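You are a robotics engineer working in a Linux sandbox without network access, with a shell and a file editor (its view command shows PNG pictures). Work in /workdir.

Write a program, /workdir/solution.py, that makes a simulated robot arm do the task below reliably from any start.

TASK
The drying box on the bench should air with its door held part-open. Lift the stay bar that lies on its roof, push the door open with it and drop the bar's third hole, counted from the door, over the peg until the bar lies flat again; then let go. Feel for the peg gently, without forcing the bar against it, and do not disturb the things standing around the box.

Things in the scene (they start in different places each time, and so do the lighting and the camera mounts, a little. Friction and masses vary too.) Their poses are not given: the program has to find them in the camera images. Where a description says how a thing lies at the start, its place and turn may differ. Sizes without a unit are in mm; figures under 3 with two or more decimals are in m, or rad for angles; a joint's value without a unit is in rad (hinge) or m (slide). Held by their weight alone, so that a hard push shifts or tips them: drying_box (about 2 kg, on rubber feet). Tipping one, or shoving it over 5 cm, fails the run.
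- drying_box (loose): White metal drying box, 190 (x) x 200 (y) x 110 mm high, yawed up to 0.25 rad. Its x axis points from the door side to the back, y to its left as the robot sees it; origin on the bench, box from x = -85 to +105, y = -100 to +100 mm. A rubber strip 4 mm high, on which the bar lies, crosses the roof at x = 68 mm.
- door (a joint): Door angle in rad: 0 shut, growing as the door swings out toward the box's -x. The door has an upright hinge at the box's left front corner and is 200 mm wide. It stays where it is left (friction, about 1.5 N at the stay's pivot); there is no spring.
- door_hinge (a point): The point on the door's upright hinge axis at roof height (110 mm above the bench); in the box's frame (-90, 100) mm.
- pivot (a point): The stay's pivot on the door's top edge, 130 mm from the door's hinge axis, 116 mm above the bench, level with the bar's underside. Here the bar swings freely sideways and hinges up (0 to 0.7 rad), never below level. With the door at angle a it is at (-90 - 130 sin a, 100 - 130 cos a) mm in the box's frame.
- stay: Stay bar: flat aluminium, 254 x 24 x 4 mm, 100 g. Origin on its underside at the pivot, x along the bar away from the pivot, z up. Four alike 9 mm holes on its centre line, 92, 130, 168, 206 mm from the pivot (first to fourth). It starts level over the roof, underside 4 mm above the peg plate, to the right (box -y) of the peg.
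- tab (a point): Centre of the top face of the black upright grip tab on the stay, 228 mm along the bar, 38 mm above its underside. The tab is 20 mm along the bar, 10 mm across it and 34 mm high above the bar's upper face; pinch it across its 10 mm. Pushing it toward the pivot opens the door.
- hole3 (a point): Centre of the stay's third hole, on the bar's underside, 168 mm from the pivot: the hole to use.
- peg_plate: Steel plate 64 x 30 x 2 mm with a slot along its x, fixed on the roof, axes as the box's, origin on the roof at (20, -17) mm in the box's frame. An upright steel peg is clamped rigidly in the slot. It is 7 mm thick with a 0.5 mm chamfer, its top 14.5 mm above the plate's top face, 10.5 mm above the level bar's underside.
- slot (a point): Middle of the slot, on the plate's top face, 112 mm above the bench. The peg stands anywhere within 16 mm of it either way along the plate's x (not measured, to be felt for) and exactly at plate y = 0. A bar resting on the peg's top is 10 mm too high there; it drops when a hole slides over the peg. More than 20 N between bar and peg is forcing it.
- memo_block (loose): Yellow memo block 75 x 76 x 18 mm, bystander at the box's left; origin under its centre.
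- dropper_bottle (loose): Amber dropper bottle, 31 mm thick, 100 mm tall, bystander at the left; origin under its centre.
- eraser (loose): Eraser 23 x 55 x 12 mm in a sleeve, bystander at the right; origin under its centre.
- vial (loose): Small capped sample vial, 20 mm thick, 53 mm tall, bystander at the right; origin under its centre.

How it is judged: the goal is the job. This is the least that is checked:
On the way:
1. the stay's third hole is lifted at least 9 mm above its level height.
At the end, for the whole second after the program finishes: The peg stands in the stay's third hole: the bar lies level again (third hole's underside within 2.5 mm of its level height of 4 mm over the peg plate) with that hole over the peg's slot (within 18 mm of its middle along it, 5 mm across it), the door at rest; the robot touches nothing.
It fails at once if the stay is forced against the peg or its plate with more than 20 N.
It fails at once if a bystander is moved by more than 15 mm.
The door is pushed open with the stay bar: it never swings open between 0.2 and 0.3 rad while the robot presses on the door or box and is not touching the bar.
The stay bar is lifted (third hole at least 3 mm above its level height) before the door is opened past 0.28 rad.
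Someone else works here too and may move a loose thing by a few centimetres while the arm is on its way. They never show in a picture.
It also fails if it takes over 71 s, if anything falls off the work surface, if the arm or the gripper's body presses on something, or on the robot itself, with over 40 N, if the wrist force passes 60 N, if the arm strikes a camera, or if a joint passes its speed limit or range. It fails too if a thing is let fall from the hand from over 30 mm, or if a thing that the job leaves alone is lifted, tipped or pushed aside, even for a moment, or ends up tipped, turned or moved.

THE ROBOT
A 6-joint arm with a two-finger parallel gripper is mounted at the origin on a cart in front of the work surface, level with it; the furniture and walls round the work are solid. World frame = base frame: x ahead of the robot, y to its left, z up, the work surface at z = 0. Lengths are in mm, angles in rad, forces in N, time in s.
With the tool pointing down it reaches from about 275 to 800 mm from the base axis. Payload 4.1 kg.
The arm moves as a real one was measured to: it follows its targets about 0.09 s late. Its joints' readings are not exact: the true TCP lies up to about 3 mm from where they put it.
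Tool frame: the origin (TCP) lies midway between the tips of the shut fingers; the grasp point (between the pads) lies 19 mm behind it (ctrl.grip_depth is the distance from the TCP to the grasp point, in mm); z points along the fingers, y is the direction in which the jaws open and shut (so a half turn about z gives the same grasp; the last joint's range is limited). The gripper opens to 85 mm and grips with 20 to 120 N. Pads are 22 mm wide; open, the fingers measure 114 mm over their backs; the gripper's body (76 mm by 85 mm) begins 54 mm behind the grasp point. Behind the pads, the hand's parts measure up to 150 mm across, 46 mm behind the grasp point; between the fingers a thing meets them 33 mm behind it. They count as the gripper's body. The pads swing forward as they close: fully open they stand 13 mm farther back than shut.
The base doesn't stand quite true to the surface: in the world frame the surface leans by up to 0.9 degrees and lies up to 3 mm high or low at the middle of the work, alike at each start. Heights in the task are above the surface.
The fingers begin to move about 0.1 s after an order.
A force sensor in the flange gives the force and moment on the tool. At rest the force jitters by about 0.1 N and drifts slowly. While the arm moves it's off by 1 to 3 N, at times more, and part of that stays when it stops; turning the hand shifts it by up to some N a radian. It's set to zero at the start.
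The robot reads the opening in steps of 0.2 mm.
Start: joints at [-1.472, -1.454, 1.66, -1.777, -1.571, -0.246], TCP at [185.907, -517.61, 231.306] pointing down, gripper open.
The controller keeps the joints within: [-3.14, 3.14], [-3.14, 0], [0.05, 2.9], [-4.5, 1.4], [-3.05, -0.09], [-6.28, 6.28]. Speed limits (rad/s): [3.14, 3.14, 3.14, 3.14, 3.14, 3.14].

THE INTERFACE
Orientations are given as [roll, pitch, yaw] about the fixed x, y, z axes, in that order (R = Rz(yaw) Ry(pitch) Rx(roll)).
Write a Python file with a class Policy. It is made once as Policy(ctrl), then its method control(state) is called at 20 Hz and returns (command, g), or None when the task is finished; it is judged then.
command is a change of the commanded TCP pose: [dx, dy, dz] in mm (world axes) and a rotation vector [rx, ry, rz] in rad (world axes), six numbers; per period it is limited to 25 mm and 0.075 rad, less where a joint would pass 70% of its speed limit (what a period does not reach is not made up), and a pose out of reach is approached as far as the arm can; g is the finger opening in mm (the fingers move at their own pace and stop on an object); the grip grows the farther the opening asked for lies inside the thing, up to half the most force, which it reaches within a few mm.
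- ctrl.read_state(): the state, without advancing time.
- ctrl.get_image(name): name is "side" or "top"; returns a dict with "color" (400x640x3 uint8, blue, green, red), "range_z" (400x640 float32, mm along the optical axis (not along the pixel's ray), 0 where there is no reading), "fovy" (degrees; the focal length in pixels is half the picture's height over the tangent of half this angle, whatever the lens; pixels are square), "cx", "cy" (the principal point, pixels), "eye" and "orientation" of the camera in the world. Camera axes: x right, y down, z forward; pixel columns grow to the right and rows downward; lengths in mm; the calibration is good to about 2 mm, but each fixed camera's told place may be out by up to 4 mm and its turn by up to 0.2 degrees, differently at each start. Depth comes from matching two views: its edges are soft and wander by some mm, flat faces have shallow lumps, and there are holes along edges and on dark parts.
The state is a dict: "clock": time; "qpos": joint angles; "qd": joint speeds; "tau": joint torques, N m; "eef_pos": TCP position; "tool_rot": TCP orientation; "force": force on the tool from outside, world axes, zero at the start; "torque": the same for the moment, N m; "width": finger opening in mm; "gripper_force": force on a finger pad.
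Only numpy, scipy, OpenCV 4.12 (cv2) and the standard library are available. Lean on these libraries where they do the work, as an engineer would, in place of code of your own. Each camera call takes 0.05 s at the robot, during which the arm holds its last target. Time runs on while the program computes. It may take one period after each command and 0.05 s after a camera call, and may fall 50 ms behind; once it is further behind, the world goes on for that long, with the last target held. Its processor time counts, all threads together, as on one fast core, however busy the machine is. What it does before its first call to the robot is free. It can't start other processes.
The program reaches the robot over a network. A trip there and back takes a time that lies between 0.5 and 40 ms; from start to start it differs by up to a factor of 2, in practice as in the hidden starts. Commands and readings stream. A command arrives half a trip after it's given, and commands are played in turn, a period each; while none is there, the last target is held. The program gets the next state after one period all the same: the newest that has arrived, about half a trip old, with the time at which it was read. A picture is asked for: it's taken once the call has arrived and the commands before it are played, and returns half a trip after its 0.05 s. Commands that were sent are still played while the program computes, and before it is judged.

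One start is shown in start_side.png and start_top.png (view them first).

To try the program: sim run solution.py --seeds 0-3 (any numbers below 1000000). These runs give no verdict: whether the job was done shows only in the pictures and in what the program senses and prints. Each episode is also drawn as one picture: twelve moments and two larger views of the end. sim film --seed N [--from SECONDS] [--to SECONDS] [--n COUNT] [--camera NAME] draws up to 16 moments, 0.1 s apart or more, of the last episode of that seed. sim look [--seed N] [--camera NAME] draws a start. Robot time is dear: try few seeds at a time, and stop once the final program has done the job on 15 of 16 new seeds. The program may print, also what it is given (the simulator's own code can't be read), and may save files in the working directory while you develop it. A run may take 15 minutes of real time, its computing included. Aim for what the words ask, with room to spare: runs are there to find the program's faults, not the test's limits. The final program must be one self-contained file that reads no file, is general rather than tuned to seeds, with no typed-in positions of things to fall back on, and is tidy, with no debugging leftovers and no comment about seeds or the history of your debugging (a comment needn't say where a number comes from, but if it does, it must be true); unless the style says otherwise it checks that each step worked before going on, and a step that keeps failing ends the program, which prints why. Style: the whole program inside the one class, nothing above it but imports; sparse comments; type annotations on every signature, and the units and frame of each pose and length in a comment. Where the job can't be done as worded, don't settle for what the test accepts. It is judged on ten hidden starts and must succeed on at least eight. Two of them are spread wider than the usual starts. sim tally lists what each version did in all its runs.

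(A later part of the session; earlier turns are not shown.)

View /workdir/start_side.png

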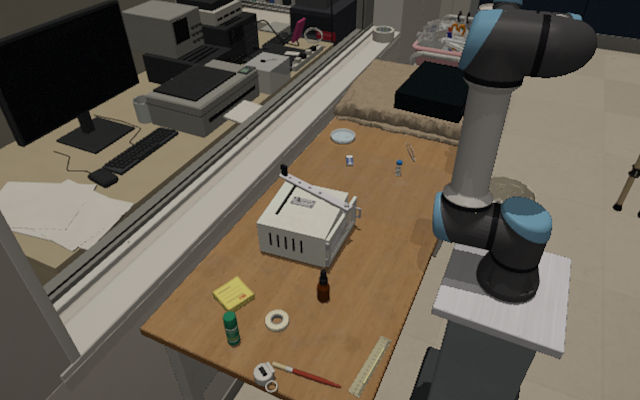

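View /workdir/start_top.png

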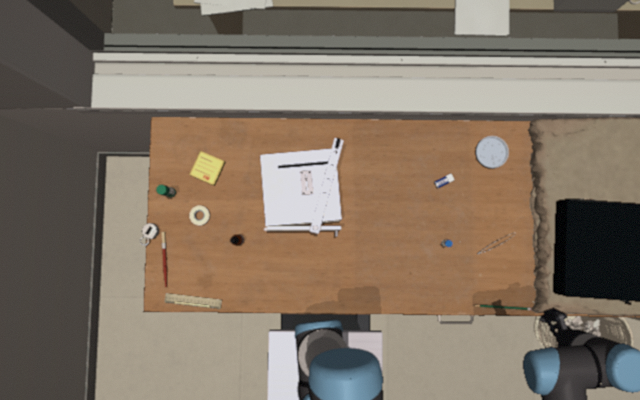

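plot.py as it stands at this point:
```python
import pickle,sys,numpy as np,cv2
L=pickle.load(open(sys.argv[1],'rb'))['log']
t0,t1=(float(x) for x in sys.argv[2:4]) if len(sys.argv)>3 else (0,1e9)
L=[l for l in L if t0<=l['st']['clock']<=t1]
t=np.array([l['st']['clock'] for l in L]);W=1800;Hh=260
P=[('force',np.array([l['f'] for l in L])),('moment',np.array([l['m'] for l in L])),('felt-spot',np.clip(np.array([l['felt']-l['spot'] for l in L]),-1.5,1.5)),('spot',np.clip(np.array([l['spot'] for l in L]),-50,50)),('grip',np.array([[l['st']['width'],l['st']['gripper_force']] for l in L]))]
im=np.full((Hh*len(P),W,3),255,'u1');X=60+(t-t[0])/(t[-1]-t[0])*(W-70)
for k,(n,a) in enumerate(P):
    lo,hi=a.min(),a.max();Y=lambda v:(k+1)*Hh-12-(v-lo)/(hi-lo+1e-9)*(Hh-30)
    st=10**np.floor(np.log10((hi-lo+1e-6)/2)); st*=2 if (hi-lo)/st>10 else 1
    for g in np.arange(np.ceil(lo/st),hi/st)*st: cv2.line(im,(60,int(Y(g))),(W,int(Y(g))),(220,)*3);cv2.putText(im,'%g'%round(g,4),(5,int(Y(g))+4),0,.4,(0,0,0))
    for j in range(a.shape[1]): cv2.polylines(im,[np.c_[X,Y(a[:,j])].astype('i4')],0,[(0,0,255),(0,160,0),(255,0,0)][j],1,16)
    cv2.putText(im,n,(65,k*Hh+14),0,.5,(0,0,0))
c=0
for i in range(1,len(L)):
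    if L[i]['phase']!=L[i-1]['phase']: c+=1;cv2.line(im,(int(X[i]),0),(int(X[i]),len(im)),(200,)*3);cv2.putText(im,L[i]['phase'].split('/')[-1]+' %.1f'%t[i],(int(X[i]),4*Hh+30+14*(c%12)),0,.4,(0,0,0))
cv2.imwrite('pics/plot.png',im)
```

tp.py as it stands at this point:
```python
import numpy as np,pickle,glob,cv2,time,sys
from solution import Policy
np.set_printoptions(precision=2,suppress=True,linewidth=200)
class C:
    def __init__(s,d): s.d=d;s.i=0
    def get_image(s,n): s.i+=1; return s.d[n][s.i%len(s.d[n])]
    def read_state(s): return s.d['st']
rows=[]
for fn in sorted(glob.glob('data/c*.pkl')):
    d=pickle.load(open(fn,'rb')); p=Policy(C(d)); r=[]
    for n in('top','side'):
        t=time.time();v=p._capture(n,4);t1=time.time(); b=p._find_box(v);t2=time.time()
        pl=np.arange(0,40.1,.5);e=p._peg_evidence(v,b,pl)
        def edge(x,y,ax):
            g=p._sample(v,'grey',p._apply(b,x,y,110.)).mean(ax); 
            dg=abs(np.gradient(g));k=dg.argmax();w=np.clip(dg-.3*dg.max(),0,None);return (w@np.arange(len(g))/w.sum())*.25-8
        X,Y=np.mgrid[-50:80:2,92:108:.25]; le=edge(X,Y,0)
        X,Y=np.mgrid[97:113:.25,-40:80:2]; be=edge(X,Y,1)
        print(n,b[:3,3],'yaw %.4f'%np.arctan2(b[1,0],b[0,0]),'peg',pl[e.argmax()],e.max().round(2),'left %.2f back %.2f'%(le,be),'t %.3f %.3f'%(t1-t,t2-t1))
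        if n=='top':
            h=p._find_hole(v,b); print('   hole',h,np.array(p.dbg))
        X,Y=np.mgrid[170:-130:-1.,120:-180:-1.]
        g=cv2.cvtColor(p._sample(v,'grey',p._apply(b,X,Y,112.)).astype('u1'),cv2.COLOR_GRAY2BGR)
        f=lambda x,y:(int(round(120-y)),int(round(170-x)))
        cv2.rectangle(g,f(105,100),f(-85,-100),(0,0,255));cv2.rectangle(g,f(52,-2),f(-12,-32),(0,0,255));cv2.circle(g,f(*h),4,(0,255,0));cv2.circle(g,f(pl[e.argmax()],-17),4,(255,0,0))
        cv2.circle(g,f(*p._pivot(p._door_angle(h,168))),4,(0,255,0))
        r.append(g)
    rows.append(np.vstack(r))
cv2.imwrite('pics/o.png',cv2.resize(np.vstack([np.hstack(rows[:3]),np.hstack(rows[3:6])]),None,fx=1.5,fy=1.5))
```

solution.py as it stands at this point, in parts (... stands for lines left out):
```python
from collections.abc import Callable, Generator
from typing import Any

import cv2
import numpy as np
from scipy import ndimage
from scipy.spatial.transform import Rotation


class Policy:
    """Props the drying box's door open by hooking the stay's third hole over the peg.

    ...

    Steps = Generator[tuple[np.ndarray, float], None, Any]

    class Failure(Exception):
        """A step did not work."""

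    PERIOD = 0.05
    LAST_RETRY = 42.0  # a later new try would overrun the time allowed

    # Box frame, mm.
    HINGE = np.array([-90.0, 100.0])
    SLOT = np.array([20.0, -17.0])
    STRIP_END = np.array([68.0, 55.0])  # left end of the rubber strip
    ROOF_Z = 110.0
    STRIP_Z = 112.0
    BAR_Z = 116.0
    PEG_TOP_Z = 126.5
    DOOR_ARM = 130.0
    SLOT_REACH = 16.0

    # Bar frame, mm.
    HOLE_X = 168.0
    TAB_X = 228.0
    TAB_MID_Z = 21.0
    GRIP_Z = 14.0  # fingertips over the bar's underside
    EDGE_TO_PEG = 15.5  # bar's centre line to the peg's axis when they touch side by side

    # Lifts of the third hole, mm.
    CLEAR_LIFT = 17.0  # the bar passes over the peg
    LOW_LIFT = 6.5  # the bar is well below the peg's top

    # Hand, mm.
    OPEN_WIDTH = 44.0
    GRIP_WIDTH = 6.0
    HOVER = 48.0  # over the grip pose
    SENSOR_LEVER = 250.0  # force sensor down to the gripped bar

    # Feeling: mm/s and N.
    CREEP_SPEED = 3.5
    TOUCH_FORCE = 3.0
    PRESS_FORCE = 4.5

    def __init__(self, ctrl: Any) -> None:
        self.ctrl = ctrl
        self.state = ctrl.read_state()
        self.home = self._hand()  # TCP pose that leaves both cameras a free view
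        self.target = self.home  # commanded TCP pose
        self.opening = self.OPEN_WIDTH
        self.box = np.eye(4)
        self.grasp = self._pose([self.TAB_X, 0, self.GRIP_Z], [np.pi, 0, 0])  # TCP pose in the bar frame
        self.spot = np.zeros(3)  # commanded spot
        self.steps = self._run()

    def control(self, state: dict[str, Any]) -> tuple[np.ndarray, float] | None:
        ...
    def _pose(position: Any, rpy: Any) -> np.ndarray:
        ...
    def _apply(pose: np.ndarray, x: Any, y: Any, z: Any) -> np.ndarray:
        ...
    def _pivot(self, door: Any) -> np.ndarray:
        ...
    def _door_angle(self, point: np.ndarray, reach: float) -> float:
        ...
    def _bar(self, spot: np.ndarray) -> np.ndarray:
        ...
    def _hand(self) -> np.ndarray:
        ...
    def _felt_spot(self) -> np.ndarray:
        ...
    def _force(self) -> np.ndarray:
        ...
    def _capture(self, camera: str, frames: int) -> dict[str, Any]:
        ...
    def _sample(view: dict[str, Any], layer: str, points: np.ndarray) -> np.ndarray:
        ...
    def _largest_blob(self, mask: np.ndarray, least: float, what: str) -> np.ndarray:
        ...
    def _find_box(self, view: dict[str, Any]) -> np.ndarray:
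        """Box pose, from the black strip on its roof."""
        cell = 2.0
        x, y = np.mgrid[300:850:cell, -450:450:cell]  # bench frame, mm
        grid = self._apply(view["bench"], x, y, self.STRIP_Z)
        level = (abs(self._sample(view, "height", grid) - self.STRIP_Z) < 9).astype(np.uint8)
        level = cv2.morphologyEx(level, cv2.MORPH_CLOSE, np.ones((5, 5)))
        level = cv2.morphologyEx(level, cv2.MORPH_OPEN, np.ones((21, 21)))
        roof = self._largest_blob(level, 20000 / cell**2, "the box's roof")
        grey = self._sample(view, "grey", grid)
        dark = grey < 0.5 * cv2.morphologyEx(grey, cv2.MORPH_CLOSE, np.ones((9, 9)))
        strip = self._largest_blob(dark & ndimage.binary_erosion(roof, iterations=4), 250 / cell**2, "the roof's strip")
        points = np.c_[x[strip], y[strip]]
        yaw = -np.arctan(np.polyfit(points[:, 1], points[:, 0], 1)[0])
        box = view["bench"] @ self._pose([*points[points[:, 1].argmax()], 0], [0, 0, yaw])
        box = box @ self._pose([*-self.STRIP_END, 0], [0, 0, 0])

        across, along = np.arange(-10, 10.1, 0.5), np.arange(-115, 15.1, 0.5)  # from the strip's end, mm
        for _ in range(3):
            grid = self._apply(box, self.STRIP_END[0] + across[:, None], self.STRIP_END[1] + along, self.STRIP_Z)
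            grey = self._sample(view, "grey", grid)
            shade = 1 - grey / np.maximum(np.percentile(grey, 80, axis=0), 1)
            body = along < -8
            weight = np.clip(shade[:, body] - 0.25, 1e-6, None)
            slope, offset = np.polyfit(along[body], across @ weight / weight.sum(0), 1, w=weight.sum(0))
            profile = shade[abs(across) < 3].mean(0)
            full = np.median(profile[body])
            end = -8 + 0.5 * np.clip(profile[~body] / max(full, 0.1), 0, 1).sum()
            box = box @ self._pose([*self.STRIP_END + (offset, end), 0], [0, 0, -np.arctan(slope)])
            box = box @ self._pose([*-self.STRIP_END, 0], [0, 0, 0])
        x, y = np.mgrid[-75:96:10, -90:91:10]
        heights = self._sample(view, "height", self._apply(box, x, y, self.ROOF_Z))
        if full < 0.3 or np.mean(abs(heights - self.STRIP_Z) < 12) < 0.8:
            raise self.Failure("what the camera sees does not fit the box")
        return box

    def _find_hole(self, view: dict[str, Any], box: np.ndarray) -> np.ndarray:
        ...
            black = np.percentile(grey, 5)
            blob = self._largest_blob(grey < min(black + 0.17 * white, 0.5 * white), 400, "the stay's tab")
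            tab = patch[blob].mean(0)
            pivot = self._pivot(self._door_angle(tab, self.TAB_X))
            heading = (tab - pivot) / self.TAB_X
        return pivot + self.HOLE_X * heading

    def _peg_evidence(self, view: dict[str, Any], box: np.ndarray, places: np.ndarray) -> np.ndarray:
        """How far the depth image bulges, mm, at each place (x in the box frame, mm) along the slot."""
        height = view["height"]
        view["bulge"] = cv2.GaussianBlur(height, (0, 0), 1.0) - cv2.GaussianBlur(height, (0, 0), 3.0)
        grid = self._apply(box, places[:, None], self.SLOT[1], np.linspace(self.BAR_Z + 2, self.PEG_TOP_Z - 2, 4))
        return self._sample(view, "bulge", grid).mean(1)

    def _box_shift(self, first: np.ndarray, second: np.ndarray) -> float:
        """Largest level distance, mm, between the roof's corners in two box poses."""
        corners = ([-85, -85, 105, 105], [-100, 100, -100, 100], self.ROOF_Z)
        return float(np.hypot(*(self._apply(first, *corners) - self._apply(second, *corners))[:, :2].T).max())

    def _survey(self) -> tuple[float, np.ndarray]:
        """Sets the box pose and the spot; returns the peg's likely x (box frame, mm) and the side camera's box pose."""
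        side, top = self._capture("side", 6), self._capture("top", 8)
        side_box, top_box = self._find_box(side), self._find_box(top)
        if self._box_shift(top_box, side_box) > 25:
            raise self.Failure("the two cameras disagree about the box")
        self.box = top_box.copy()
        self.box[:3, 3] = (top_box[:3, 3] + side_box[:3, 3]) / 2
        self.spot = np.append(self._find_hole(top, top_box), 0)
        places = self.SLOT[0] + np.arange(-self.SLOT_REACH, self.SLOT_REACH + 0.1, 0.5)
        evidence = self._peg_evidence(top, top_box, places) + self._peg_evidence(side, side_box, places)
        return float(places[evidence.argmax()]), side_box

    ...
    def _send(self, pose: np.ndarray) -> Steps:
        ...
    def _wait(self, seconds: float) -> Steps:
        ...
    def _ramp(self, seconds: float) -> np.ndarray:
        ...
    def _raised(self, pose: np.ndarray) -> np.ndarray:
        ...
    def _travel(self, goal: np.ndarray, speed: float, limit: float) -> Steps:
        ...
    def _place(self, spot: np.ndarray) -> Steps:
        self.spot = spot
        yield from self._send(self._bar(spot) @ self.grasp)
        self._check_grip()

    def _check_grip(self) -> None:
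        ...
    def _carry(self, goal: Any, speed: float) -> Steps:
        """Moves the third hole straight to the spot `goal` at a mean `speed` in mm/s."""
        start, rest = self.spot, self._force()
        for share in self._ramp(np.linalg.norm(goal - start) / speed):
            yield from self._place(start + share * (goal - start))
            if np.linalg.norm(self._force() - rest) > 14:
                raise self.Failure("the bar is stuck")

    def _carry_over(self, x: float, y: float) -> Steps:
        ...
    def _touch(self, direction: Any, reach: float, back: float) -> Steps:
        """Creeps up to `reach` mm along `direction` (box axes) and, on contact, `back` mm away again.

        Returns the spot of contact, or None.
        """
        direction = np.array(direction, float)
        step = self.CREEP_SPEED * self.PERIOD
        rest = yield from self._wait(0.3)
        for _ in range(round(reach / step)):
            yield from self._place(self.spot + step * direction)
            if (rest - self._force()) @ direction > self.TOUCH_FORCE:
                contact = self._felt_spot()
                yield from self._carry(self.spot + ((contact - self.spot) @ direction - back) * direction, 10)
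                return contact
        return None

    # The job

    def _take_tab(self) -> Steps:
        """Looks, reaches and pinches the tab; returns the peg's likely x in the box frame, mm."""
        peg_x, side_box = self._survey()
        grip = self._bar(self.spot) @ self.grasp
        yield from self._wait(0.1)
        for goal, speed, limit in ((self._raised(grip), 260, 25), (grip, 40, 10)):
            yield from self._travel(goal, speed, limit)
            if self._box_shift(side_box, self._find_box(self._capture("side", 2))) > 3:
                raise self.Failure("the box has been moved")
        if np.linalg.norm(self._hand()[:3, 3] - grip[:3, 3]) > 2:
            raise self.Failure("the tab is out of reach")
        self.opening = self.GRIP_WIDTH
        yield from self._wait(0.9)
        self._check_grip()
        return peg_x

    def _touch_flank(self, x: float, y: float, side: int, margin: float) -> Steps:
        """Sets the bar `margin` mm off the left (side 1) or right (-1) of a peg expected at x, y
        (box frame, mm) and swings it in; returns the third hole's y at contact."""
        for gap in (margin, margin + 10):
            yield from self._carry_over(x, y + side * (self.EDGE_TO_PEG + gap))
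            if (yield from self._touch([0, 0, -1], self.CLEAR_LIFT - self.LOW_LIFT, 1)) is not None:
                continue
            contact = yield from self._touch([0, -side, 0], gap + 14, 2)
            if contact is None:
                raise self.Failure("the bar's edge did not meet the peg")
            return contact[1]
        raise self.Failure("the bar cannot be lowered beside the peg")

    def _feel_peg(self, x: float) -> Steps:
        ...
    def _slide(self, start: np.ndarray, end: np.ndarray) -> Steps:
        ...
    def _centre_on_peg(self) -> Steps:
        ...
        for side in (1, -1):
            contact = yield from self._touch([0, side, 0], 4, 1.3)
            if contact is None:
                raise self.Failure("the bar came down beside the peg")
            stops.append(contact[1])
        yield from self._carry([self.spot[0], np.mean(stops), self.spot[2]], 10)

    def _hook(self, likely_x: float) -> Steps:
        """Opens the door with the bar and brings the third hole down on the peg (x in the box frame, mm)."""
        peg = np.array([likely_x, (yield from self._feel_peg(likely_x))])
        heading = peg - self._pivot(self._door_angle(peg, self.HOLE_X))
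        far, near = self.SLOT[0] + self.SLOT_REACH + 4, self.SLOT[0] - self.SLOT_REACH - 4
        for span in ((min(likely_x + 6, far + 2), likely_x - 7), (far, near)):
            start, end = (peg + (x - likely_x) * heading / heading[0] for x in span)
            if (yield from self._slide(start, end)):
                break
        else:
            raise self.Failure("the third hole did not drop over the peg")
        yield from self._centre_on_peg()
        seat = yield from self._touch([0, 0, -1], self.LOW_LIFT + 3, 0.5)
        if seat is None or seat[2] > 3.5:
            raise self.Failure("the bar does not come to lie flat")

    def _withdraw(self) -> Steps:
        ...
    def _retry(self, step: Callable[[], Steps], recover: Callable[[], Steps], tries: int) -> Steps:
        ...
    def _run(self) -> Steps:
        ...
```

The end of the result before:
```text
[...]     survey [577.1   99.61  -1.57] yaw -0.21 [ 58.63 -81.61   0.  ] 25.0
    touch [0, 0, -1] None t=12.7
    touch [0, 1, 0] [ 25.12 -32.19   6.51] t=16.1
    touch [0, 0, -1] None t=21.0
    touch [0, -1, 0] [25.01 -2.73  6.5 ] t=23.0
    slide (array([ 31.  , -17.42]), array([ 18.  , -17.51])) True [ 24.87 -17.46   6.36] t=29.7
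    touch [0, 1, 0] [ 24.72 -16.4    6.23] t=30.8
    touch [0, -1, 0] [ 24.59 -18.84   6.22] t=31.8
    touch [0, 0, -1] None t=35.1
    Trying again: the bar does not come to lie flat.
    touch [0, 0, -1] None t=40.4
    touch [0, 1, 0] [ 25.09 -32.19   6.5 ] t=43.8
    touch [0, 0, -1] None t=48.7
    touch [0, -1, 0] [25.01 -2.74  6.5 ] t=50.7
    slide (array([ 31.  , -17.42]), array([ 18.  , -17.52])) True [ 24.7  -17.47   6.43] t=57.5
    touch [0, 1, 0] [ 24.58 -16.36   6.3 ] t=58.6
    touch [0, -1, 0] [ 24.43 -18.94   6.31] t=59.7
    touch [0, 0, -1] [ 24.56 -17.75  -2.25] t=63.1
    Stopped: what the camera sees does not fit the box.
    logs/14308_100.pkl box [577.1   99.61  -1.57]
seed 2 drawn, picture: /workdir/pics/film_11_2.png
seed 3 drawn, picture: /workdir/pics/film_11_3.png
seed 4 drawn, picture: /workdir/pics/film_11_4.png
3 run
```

```bash
cd /workdir; python3 plot.py logs/14308_100.pkl 23 65; cp pics/plot.png pics/plot2.png;  python3 plot.py logs/14263_5.pkl
```

View /workdir/pics/plot.png

View /workdir/pics/plot2.png

View /workdir/pics/film_11_2.png

View /workdir/pics/film_11_4.png

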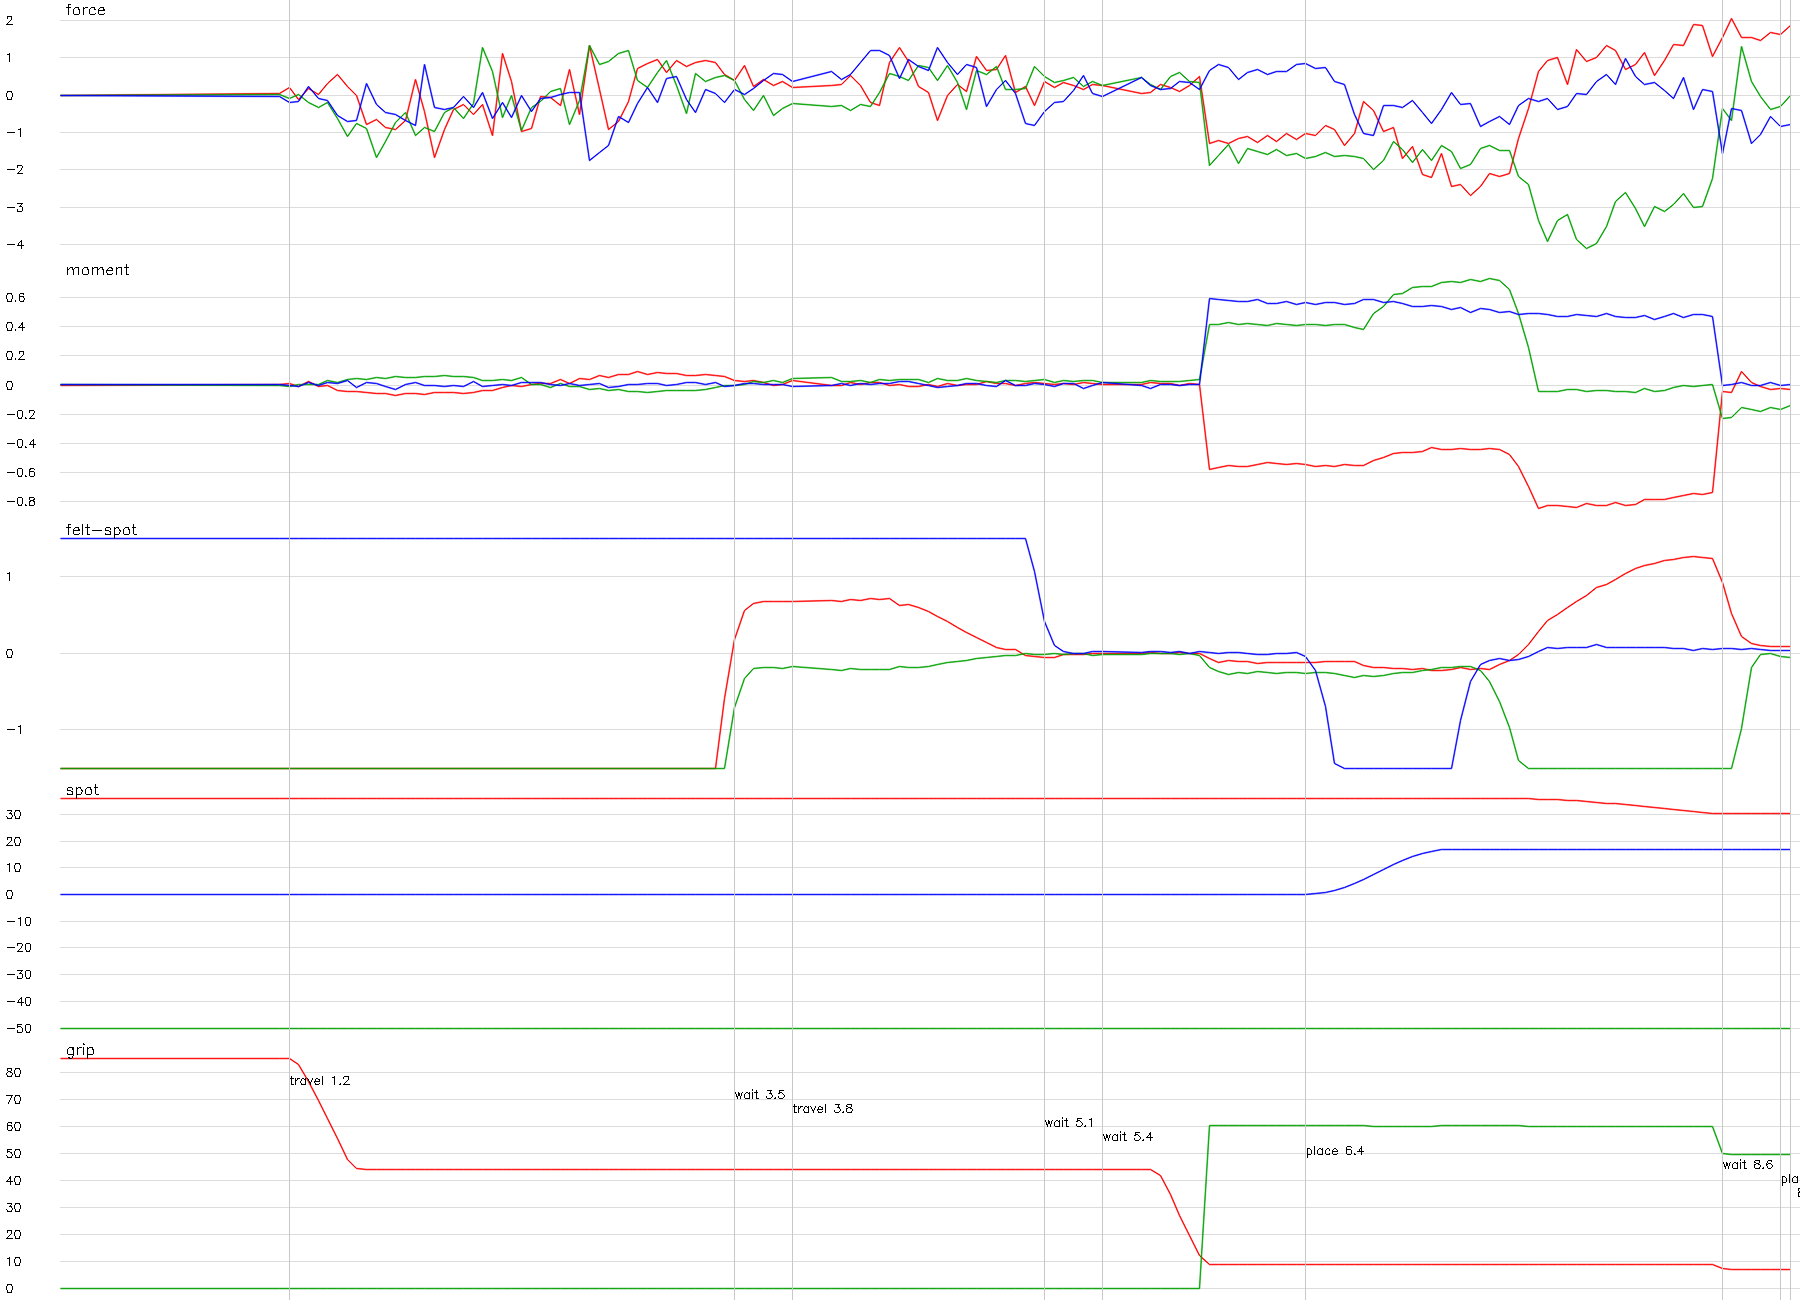

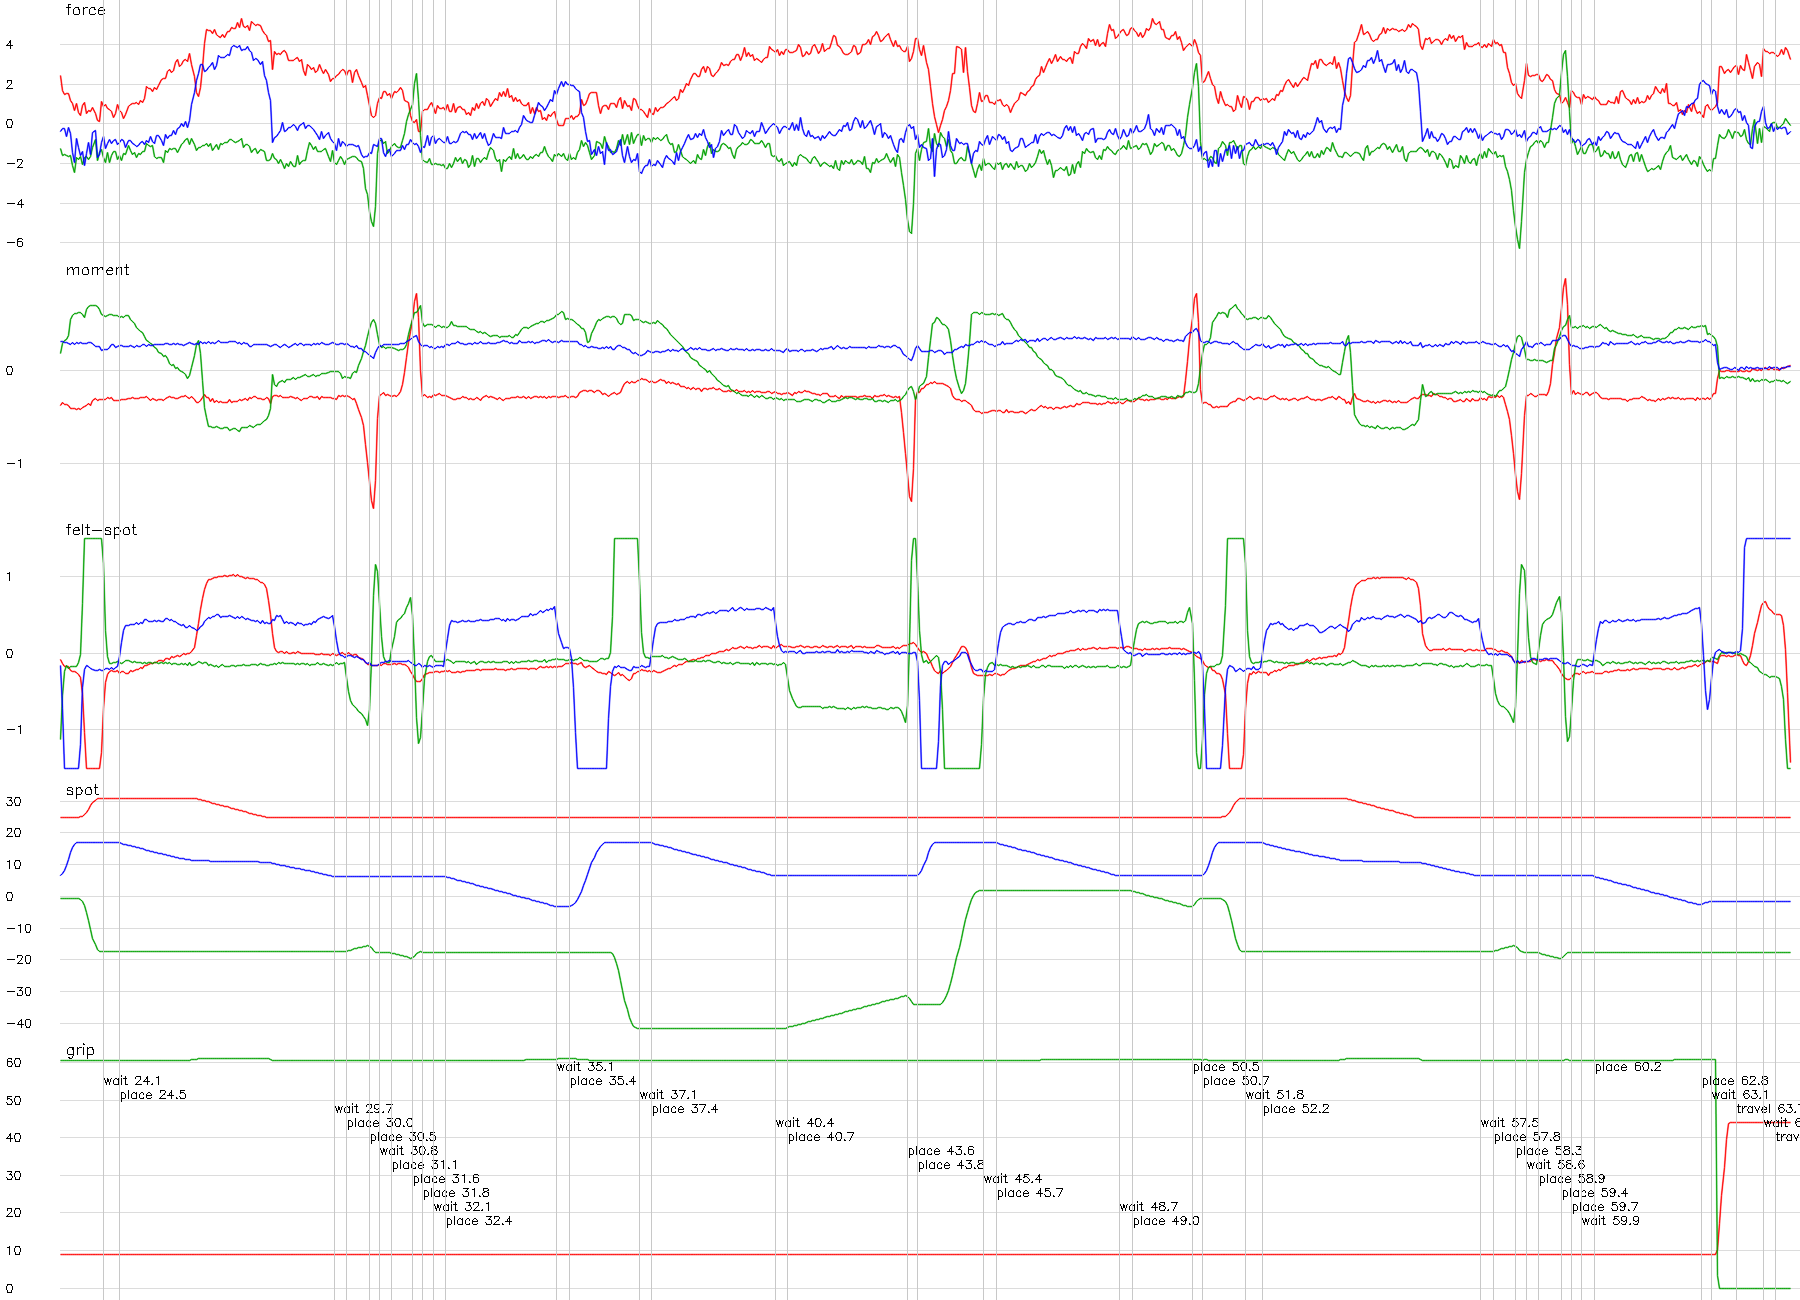

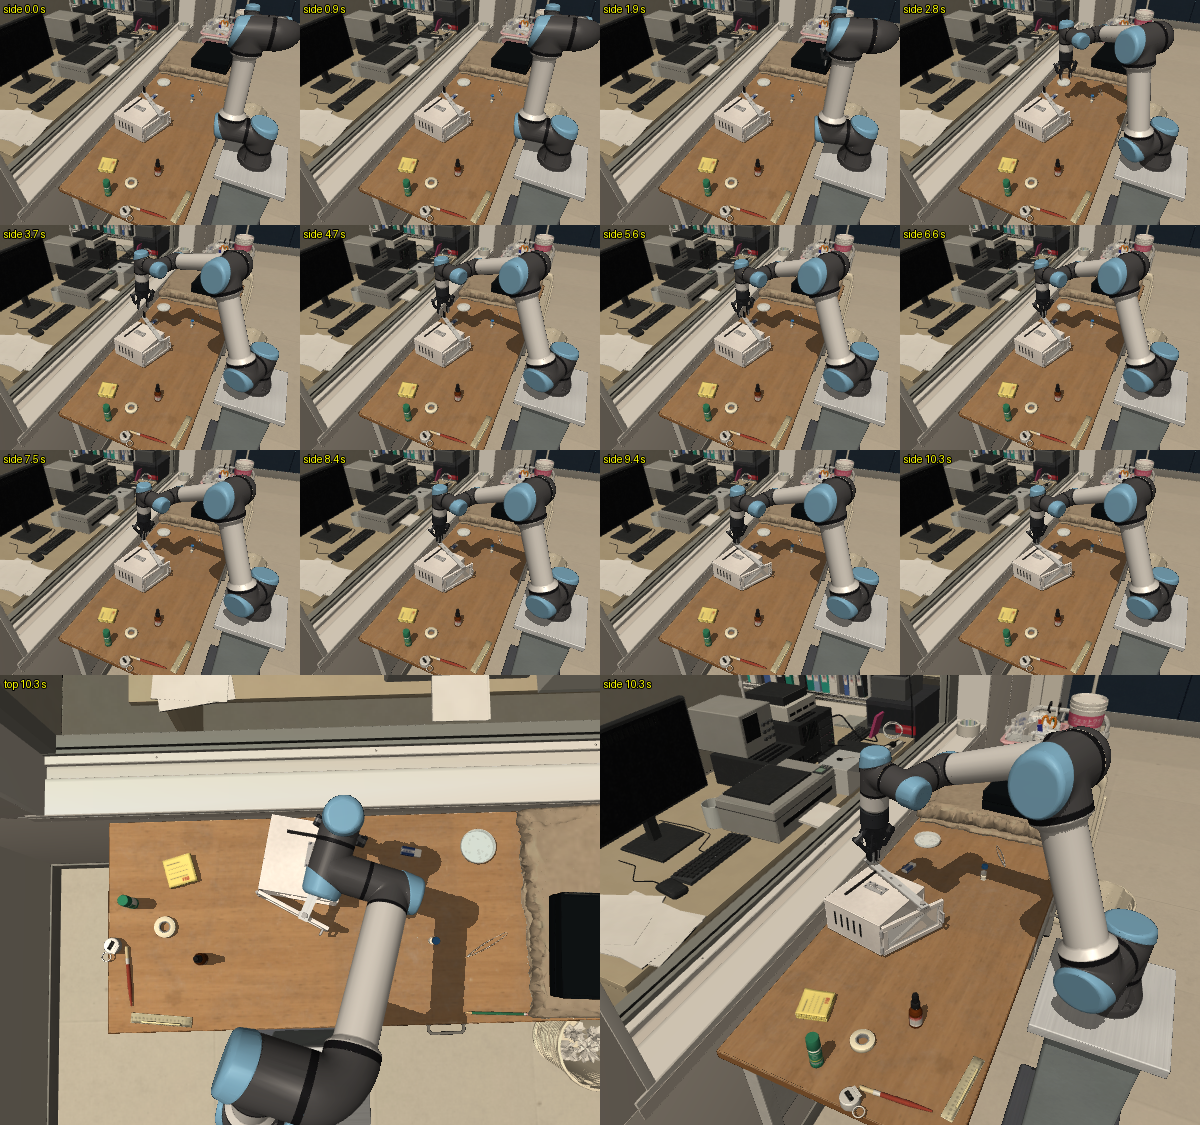

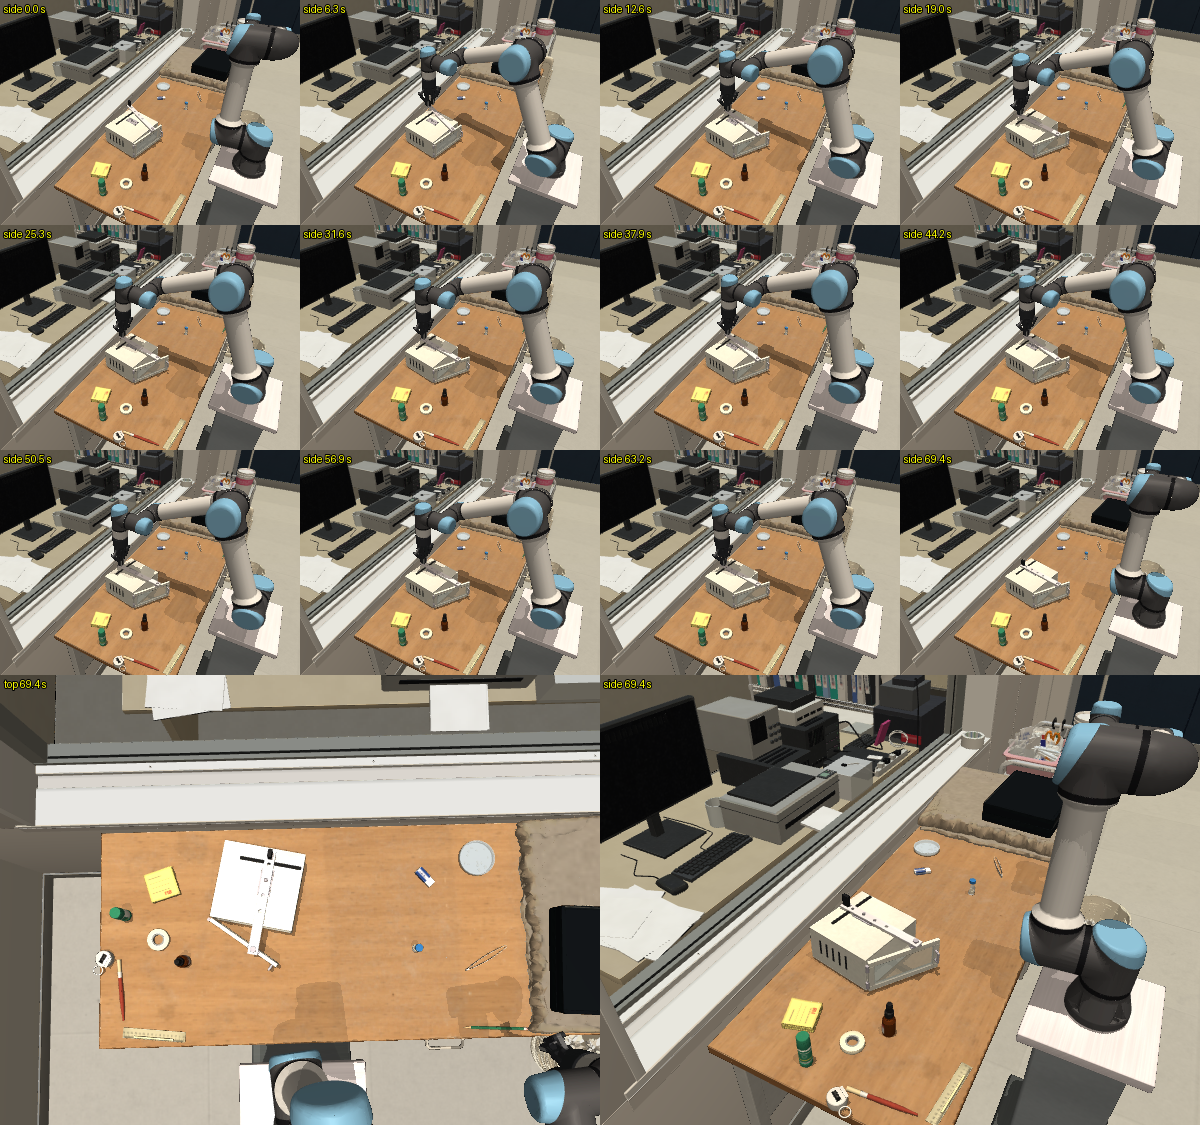

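```bash
cd /workdir; python3 - <<'E'
s=open('solution.py').read()
def between(a,b,new):
    global s
    i=s.index(a); j=s.index(b,i) if b else len(s)
    s=s[:i]+new+s[j:]
between('        strip = self._largest_blob(dark','    def _peg_evidence','''        dark &= ndimage.binary_erosion(roof, iterations=4)
        if dark.sum() < 250 / cell**2:
            raise self.Failure("the roof's strip is not in the picture")

        # The bar may cut the strip in two, so the dark points vote for a line.
        points = np.c_[x[dark], y[dark]]
        yaws = np.arange(-0.6, 0.6, 0.01)
        distances = points @ [np.cos(yaws), np.sin(yaws)]
        lines = np.arange(distances.min(), distances.max(), 1.0)
        votes = np.array([np.histogram(column, lines)[0] for column in distances.T], float)
        turn, line = np.unravel_index(ndimage.gaussian_filter1d(votes, 2.0).argmax(), votes.shape)
        strip = points[abs(distances[:, turn] - lines[line] - 0.5) < 4]
        end = view["bench"] @ self._pose([*strip[strip[:, 1].argmax()], 0], [0, 0, yaws[turn]])
        return self._refine_box(view, end @ self._pose([*-self.STRIP_END, 0], [0, 0, 0]))

    def _refine_box(self, view: dict[str, Any], box: np.ndarray) -> np.ndarray:
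        """Fits a box pose that is right to some mm to the strip's centre line and left end."""
        across, along = np.arange(-10, 10.1, 0.5), np.arange(-140, 15.1, 0.5)  # from the strip's end, mm
        body, left = along < -8, (along < -8) & (along > -45)
        for _ in range(3):
            grid = self._apply(box, self.STRIP_END[0] + across[:, None], self.STRIP_END[1] + along, self.STRIP_Z)
            grey = self._sample(view, "grey", grid)
            shade = 1 - grey / np.maximum(np.percentile(grey, 80, axis=0), 1)
            weight = np.clip(shade - 0.25, 1e-6, None)
            mass = weight.sum(0)
            centres = across @ weight / mass
            clean = body & (abs(mass / np.median(mass[left]) - 1) < 0.4)
            if np.median(shade.max(0)[left]) < 0.4 or clean.sum() < 60:
                raise self.Failure("the roof's strip is not where it should be")
            slope, offset = optimize.least_squares(
                lambda line: np.polyval(line, along[clean]) - centres[clean], [0, 0], loss="cauchy", f_scale=0.7
            ).x
            profile = shade[abs(across - offset) < 3].mean(0)
            end = -8 + 0.5 * np.clip(profile[~body] / max(np.median(profile[left]), 0.1), 0, 1).sum()
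            box = box @ self._pose([*self.STRIP_END + (offset, end), 0], [0, 0, -np.arctan(slope)])
            box = box @ self._pose([*-self.STRIP_END, 0], [0, 0, 0])
        return box

    def _find_spot(self, view: dict[str, Any], box: np.ndarray) -> np.ndarray:
        """The third hole's spot, from the bar's height and its black tab."""
        door, swing = (axis.ravel() for axis in np.mgrid[-0.02:0.8:0.02, -1.0:0.4:0.012])
        pivots, headings = self._pivot(door), np.c_[np.cos(swing), np.sin(swing)]
        stations = np.linspace(0, self.TAB_X, 20)
        line = pivots[:, None] + stations[:, None] * headings[:, None]
        heights = self._sample(view, "height", self._apply(box, line[..., 0], line[..., 1], self.BAR_TOP_Z))
        tabs = self._apply(box, *line[:, -1].T, self.BAR_Z + self.TAB_MID_Z)
        white = self._sample(view, "grey", self._apply(box, *np.mgrid[-60:60:10, 20:80:10], self.ROOF_Z)).mean()
        score = np.clip((heights - self.ROOF_Z) / 8, 0, 1).mean(1) - self._sample(view, "grey", tabs) / white
        score += np.clip((self._sample(view, "height", tabs) - self.BAR_TOP_Z) / 20, 0, 1)
        best = score.argmax()

        # The bar either lies level or rests on the peg's top.
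        middle = (stations > 90) & (stations < 200)
        slope = np.median((heights[best, middle] - self.BAR_TOP_Z) / stations[middle])
        tilt = slope if slope > 0.03 else 0.0
        reach, tab_z = self.TAB_X - tilt * self.TAB_MID_Z, self.BAR_Z + self.TAB_MID_Z + tilt * self.TAB_X

        along, across = np.mgrid[-20:20.1:0.5, -11:11.1:0.5]  # bar frame from the tab, mm
        tab, heading = line[best, -1], headings[best]
        for _ in range(3):
            patch = tab + along[..., None] * heading + across[..., None] * (-heading[1], heading[0])
            grey = self._sample(view, "grey", self._apply(box, patch[..., 0], patch[..., 1], tab_z))
            black = grey < min(np.percentile(grey, 5) + 0.17 * white, 0.5 * white)
            tab = patch[self._largest_blob(black, 300, "the stay's tab")].mean(0)
            pivot = self._pivot(self._door_angle(tab, reach))
            heading = (tab - pivot) / reach
        return np.append(pivot + self.HOLE_X * heading, self.HOLE_X * tilt)

''')
s=s.replace("from scipy import ndimage","from scipy import ndimage, optimize").replace("    BAR_Z = 116.0\n","    BAR_Z = 116.0\n    BAR_TOP_Z = 120.0\n")
between('    def _survey(','    # Motion','''    def _survey(self) -> None:
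        """Finds the box, the third hole and roughly the peg."""
        side, top = self._capture("side", 6), self._capture("top", 8)
        self.side_box, top_box = self._find_box(side), self._find_box(top)
        if self._box_shift(top_box, self.side_box) > 25:
            raise self.Failure("the two cameras disagree about the box")
        self.box = top_box.copy()
        self.box[:3, 3] = (top_box[:3, 3] + self.side_box[:3, 3]) / 2
        self.spot = self._find_spot(top, top_box)
        if self.peg_x is None:  # later on the bar may hide the peg
            places = self.SLOT[0] + np.arange(-self.SLOT_REACH, self.SLOT_REACH + 0.1, 0.5)
            evidence = self._peg_evidence(top, top_box, places) + self._peg_evidence(side, self.side_box, places)
            self.peg_x = float(places[evidence.argmax()])

    def _check_box_in_place(self) -> None:
        """Uses the side camera, whose view of the strip the arm leaves free."""
        if self._box_shift(self.side_box, self._refine_box(self._capture("side", 2), self.side_box)) > 4:
            raise self.Failure("the box has been moved")

''')
s=s.replace("        self.box = np.eye(4)\n","        self.box = np.eye(4)\n        self.side_box = np.eye(4)  # box pose as the side camera alone has it\n        self.peg_x: float | None = None  # box frame, mm, as seen\n")
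s=s.replace('''        yield from self._send(self._bar(spot) @ self.grasp)
        self._check_grip()
''','''        yield from self._send(self._bar(spot) @ self.grasp)
''').replace('''            yield from self._place(start + share * (goal - start))
''','''            yield from self._place(start + share * (goal - start))
            self._check_grip()
''')
s=s.replace('''                yield from self._carry(self.spot + ((contact - self.spot) @ direction - back) * direction, 10)
''','''                start, retreat = self.spot, (self.spot - contact) @ direction + back
                for share in self._ramp(0.3):
                    yield from self._place(start - share * retreat * direction)
''')
between('    def _take_tab','    def _touch_flank','''    def _take_tab(self) -> Steps:
        grip = self._bar(self.spot) @ self.grasp
        yield from self._wait(0.1)
        for goal, speed, limit in ((self._raised(grip), 260, 25), (grip, 40, 10)):
            yield from self._travel(goal, speed, limit)
            self._check_box_in_place()
        if np.linalg.norm(self._hand()[:3, 3] - grip[:3, 3]) > 2:
            raise self.Failure("the tab is out of reach")
        self.opening = self.GRIP_WIDTH
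        yield from self._wait(0.8)
        self._check_grip()

''')
s=s.replace('''            yield from self._carry_over(x, y + side * (self.EDGE_TO_PEG + gap))
''','''            yield from self._carry_over(x, y + side * (self.EDGE_TO_PEG + gap))
            if side < 0:
                self._check_box_in_place()
''')
between('    def _hook(',None,'''    def _hook(self) -> Steps:
        """Opens the door with the bar and brings the third hole down over the peg."""
        peg = np.array([self.peg_x, (yield from self._feel_peg(self.peg_x))])
        heading = peg - self._pivot(self._door_angle(peg, self.HOLE_X))
        far, near = self.SLOT[0] + self.SLOT_REACH + 4, self.SLOT[0] - self.SLOT_REACH - 4
        for span in ((peg[0] + 6, peg[0] - 7), (far, near)):
            start, end = (peg + (x - peg[0]) * heading / heading[0] for x in span)
            if (yield from self._slide(start, end)):
                break
        else:
            raise self.Failure("the third hole did not drop over the peg")
        yield from self._centre_on_peg()
        yield from self._set_down()
        if self.spot[2] > 2.5:
            raise self.Failure("the bar does not come to lie flat")

    def _set_down(self) -> Steps:
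        yield from self._touch([0, 0, -1], self.spot[2], 0.3)

    def _let_go(self) -> Steps:
        """Puts the bar down if it is held up, opens the fingers and rises clear of the tab."""
        if self.opening == self.GRIP_WIDTH and self.spot[2] > 2.5:
            yield from self._set_down()
        self.opening = self.OPEN_WIDTH
        yield from self._wait(0.5)
        if self.target is not self.home:
            yield from self._travel(self._raised(self.target), 70, 25)

    def _hooked(self) -> bool:
        """Whether the surveyed bar lies level with its third hole over the slot."""
        along, across = abs(self.spot[:2] - self.SLOT)
        return bool(self.spot[2] == 0 and along < self.SLOT_REACH + 3 and across < 4)

    def _attempt(self) -> Steps:
        self._survey()
        if self._hooked():
            return
        yield from self._take_tab()
        yield from self._hook()

    def _run(self) -> Steps:
        try:
            for tries_left in reversed(range(self.TRIES)):
                try:
                    yield from self._attempt()
                    break
                except self.Failure as failure:
                    yield from self._let_go()
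                    if not tries_left or self.state["clock"] > self.LAST_RETRY:
                        raise
                    print(f"Looking again: {failure}.")
                    yield from self._travel(self.home, 260, 25)
            yield from self._let_go()
            if self.state["clock"] < self.LAST_LOOK:
                yield from self._travel(self.home, 260, 25)
                self._survey()
                if not self._hooked():
                    raise self.Failure("the cameras do not show the third hole on the peg")
            print("Done: the peg stands in the third hole.")
        except self.Failure as failure:
            print(f"Stopped: {failure}.")
''')
s=s.replace("if self.target is not self.home:","if not np.allclose(self.target, self.home):")
s=s.replace("import Callable, Generator","import Generator").replace("    LAST_RETRY = 42.0  # a later new try would overrun the time allowed\n","    TRIES = 4\n    LAST_RETRY = 34.0  # no time for a new try after this\n    LAST_LOOK = 62.0  # no time for the closing look after this\n")
s=s.replace("CLEAR_LIFT = 17.0","CLEAR_LIFT = 16.0").replace("CREEP_SPEED = 3.5","CREEP_SPEED = 4.0")
open('solution.py','w').write(s)
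w=open('wrap.txt').read()
w=w.replace("s.spot,r[0]); return r","s.spot,s.peg_x,'cams %.1f'%np.linalg.norm((s.box-s.side_box)[:2,3]*2))\n    def _box_shift(s,a,b):\n        r=super()._box_shift(a,b); print('shift %.1f'%r,end=' '); return r")
open('wrap.txt','w').write(w)
E
cat > tp.py <<'E'
import numpy as np,pickle,glob,cv2,time,sys,itertools
from solution import Policy
np.set_printoptions(precision=2,suppress=True,linewidth=200)
class C:
    def __init__(s,st): s.st=st;s.i=0
    def get_image(s,n): s.i+=1; return s.ims[s.i%len(s.ims)]
    def read_state(s): return s.st
def go(st,n,ims):
    c=C(st);c.ims=ims;p=Policy(c)
    try:
        v=p._capture(n,len(ims));t=time.time();b=p._find_box(v)
        print('  ',n,len(ims),b[:3,3],'yaw %.4f'%np.arctan2(b[1,0],b[0,0]),p._find_spot(v,b) if n=='top' else '','%.3f'%(time.time()-t))
    except p.Failure as e: print('  ',n,e)
for fn in sorted(glob.glob('data/c*.pkl')):
    d=pickle.load(open(fn,'rb'));print(fn)
    for n in('top','side'): go(d['st'],n,d[n])
for fn in sorted(glob.glob('logs/*.pkl')):
    d=pickle.load(open(fn,'rb'));print(fn)
    for n,g in itertools.groupby(d['ims'],lambda x:x[0]): go(d['log'][0]['st'],n,[x[1] for x in g])
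E
python3 tp.py
```

```text
data/c1799213862.330.pkl
   top 4 [575.76 -10.76  -0.09] yaw -0.2440 [  37.71 -103.2     0.  ] 0.039
   side 4 [569.24  -4.95  -3.81] yaw -0.2425  0.022
data/c1799213862.797.pkl
   top 4 [553.2   -2.39  -0.05] yaw 0.0428 [ 53.58 -95.76   0.  ] 0.030
   side 4 [552.9    0.41   3.23] yaw 0.0405  0.024
data/c1799213862.992.pkl
   top 4 [545.34 166.87  -2.02] yaw 0.2238 [ 56.73 -81.24   0.  ] 0.033
   side 4 [546.17 162.56  -0.27] yaw 0.2224  0.024
data/c1799213865.401.pkl
   top 4 [601.27   1.55   2.41] yaw -0.2047 [  36.14 -113.44    0.  ] 0.032
   side 4 [602.08   9.1   -1.19] yaw -0.2019  0.025
data/c1799213870.321.pkl
   top 4 [586.87 -80.15   0.07] yaw -0.1091 [ 52.71 -96.32   0.  ] 0.033
   side 4 [586.72 -77.01   3.42] yaw -0.1082  0.025
data/c1799213870.351.pkl
   top 4 [576.25  97.65  -3.12] yaw -0.2131 [ 58.62 -81.59   0.  ] 0.032
   side 4 [577.94 101.67   0.02] yaw -0.2072  0.023
logs/14121_-8.pkl
   top 8 [575.75 -10.77  -0.12] yaw -0.2440 [  37.71 -103.19    0.  ] 0.033
   side 10 [569.2   -5.02  -3.82] yaw -0.2430  0.023
logs/14122_165.pkl
   top 8 [545.34 166.88  -2.05] yaw 0.2238 [ 56.74 -81.25   0.  ] 0.033
   side 10 [546.27 162.32  -0.39] yaw 0.2234  0.024
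logs/14263_5.pkl
   side 6 [602.06   9.29  -1.12] yaw -0.2019  0.025
   top 8 [601.26   1.54   2.44] yaw -0.2047 [  36.13 -113.42    0.  ] 0.034
   side 4 [601.96   9.38  -0.96] yaw -0.2018  0.024
logs/14295_20.pkl
   side 6 [552.98   0.31   3.12] yaw 0.0405  0.023
   top 8 [553.16  -2.39   0.03] yaw 0.0428 [ 53.63 -95.78   0.  ] 0.032
   side 8 [540.37  21.14   2.78] yaw 0.0376  0.023
   top 8 [540.59  18.88  -0.35] yaw 0.0416 [ 53.74 -95.55   0.  ] 0.032
   side 4 [540.32  20.9    2.83] yaw 0.0408  0.023
logs/14308_100.pkl
   side 6 [577.99 101.66  -0.02] yaw -0.2071  0.023
   top 8 [576.22  97.62  -3.12] yaw -0.2130 [ 58.63 -81.58   0.  ] 0.033
   side 4 [577.94 101.69   0.02] yaw -0.2069  0.023
   top 3 [576.12  97.76  -2.99] yaw -0.2135 [ 24.23 -17.08   0.  ] 0.032
```

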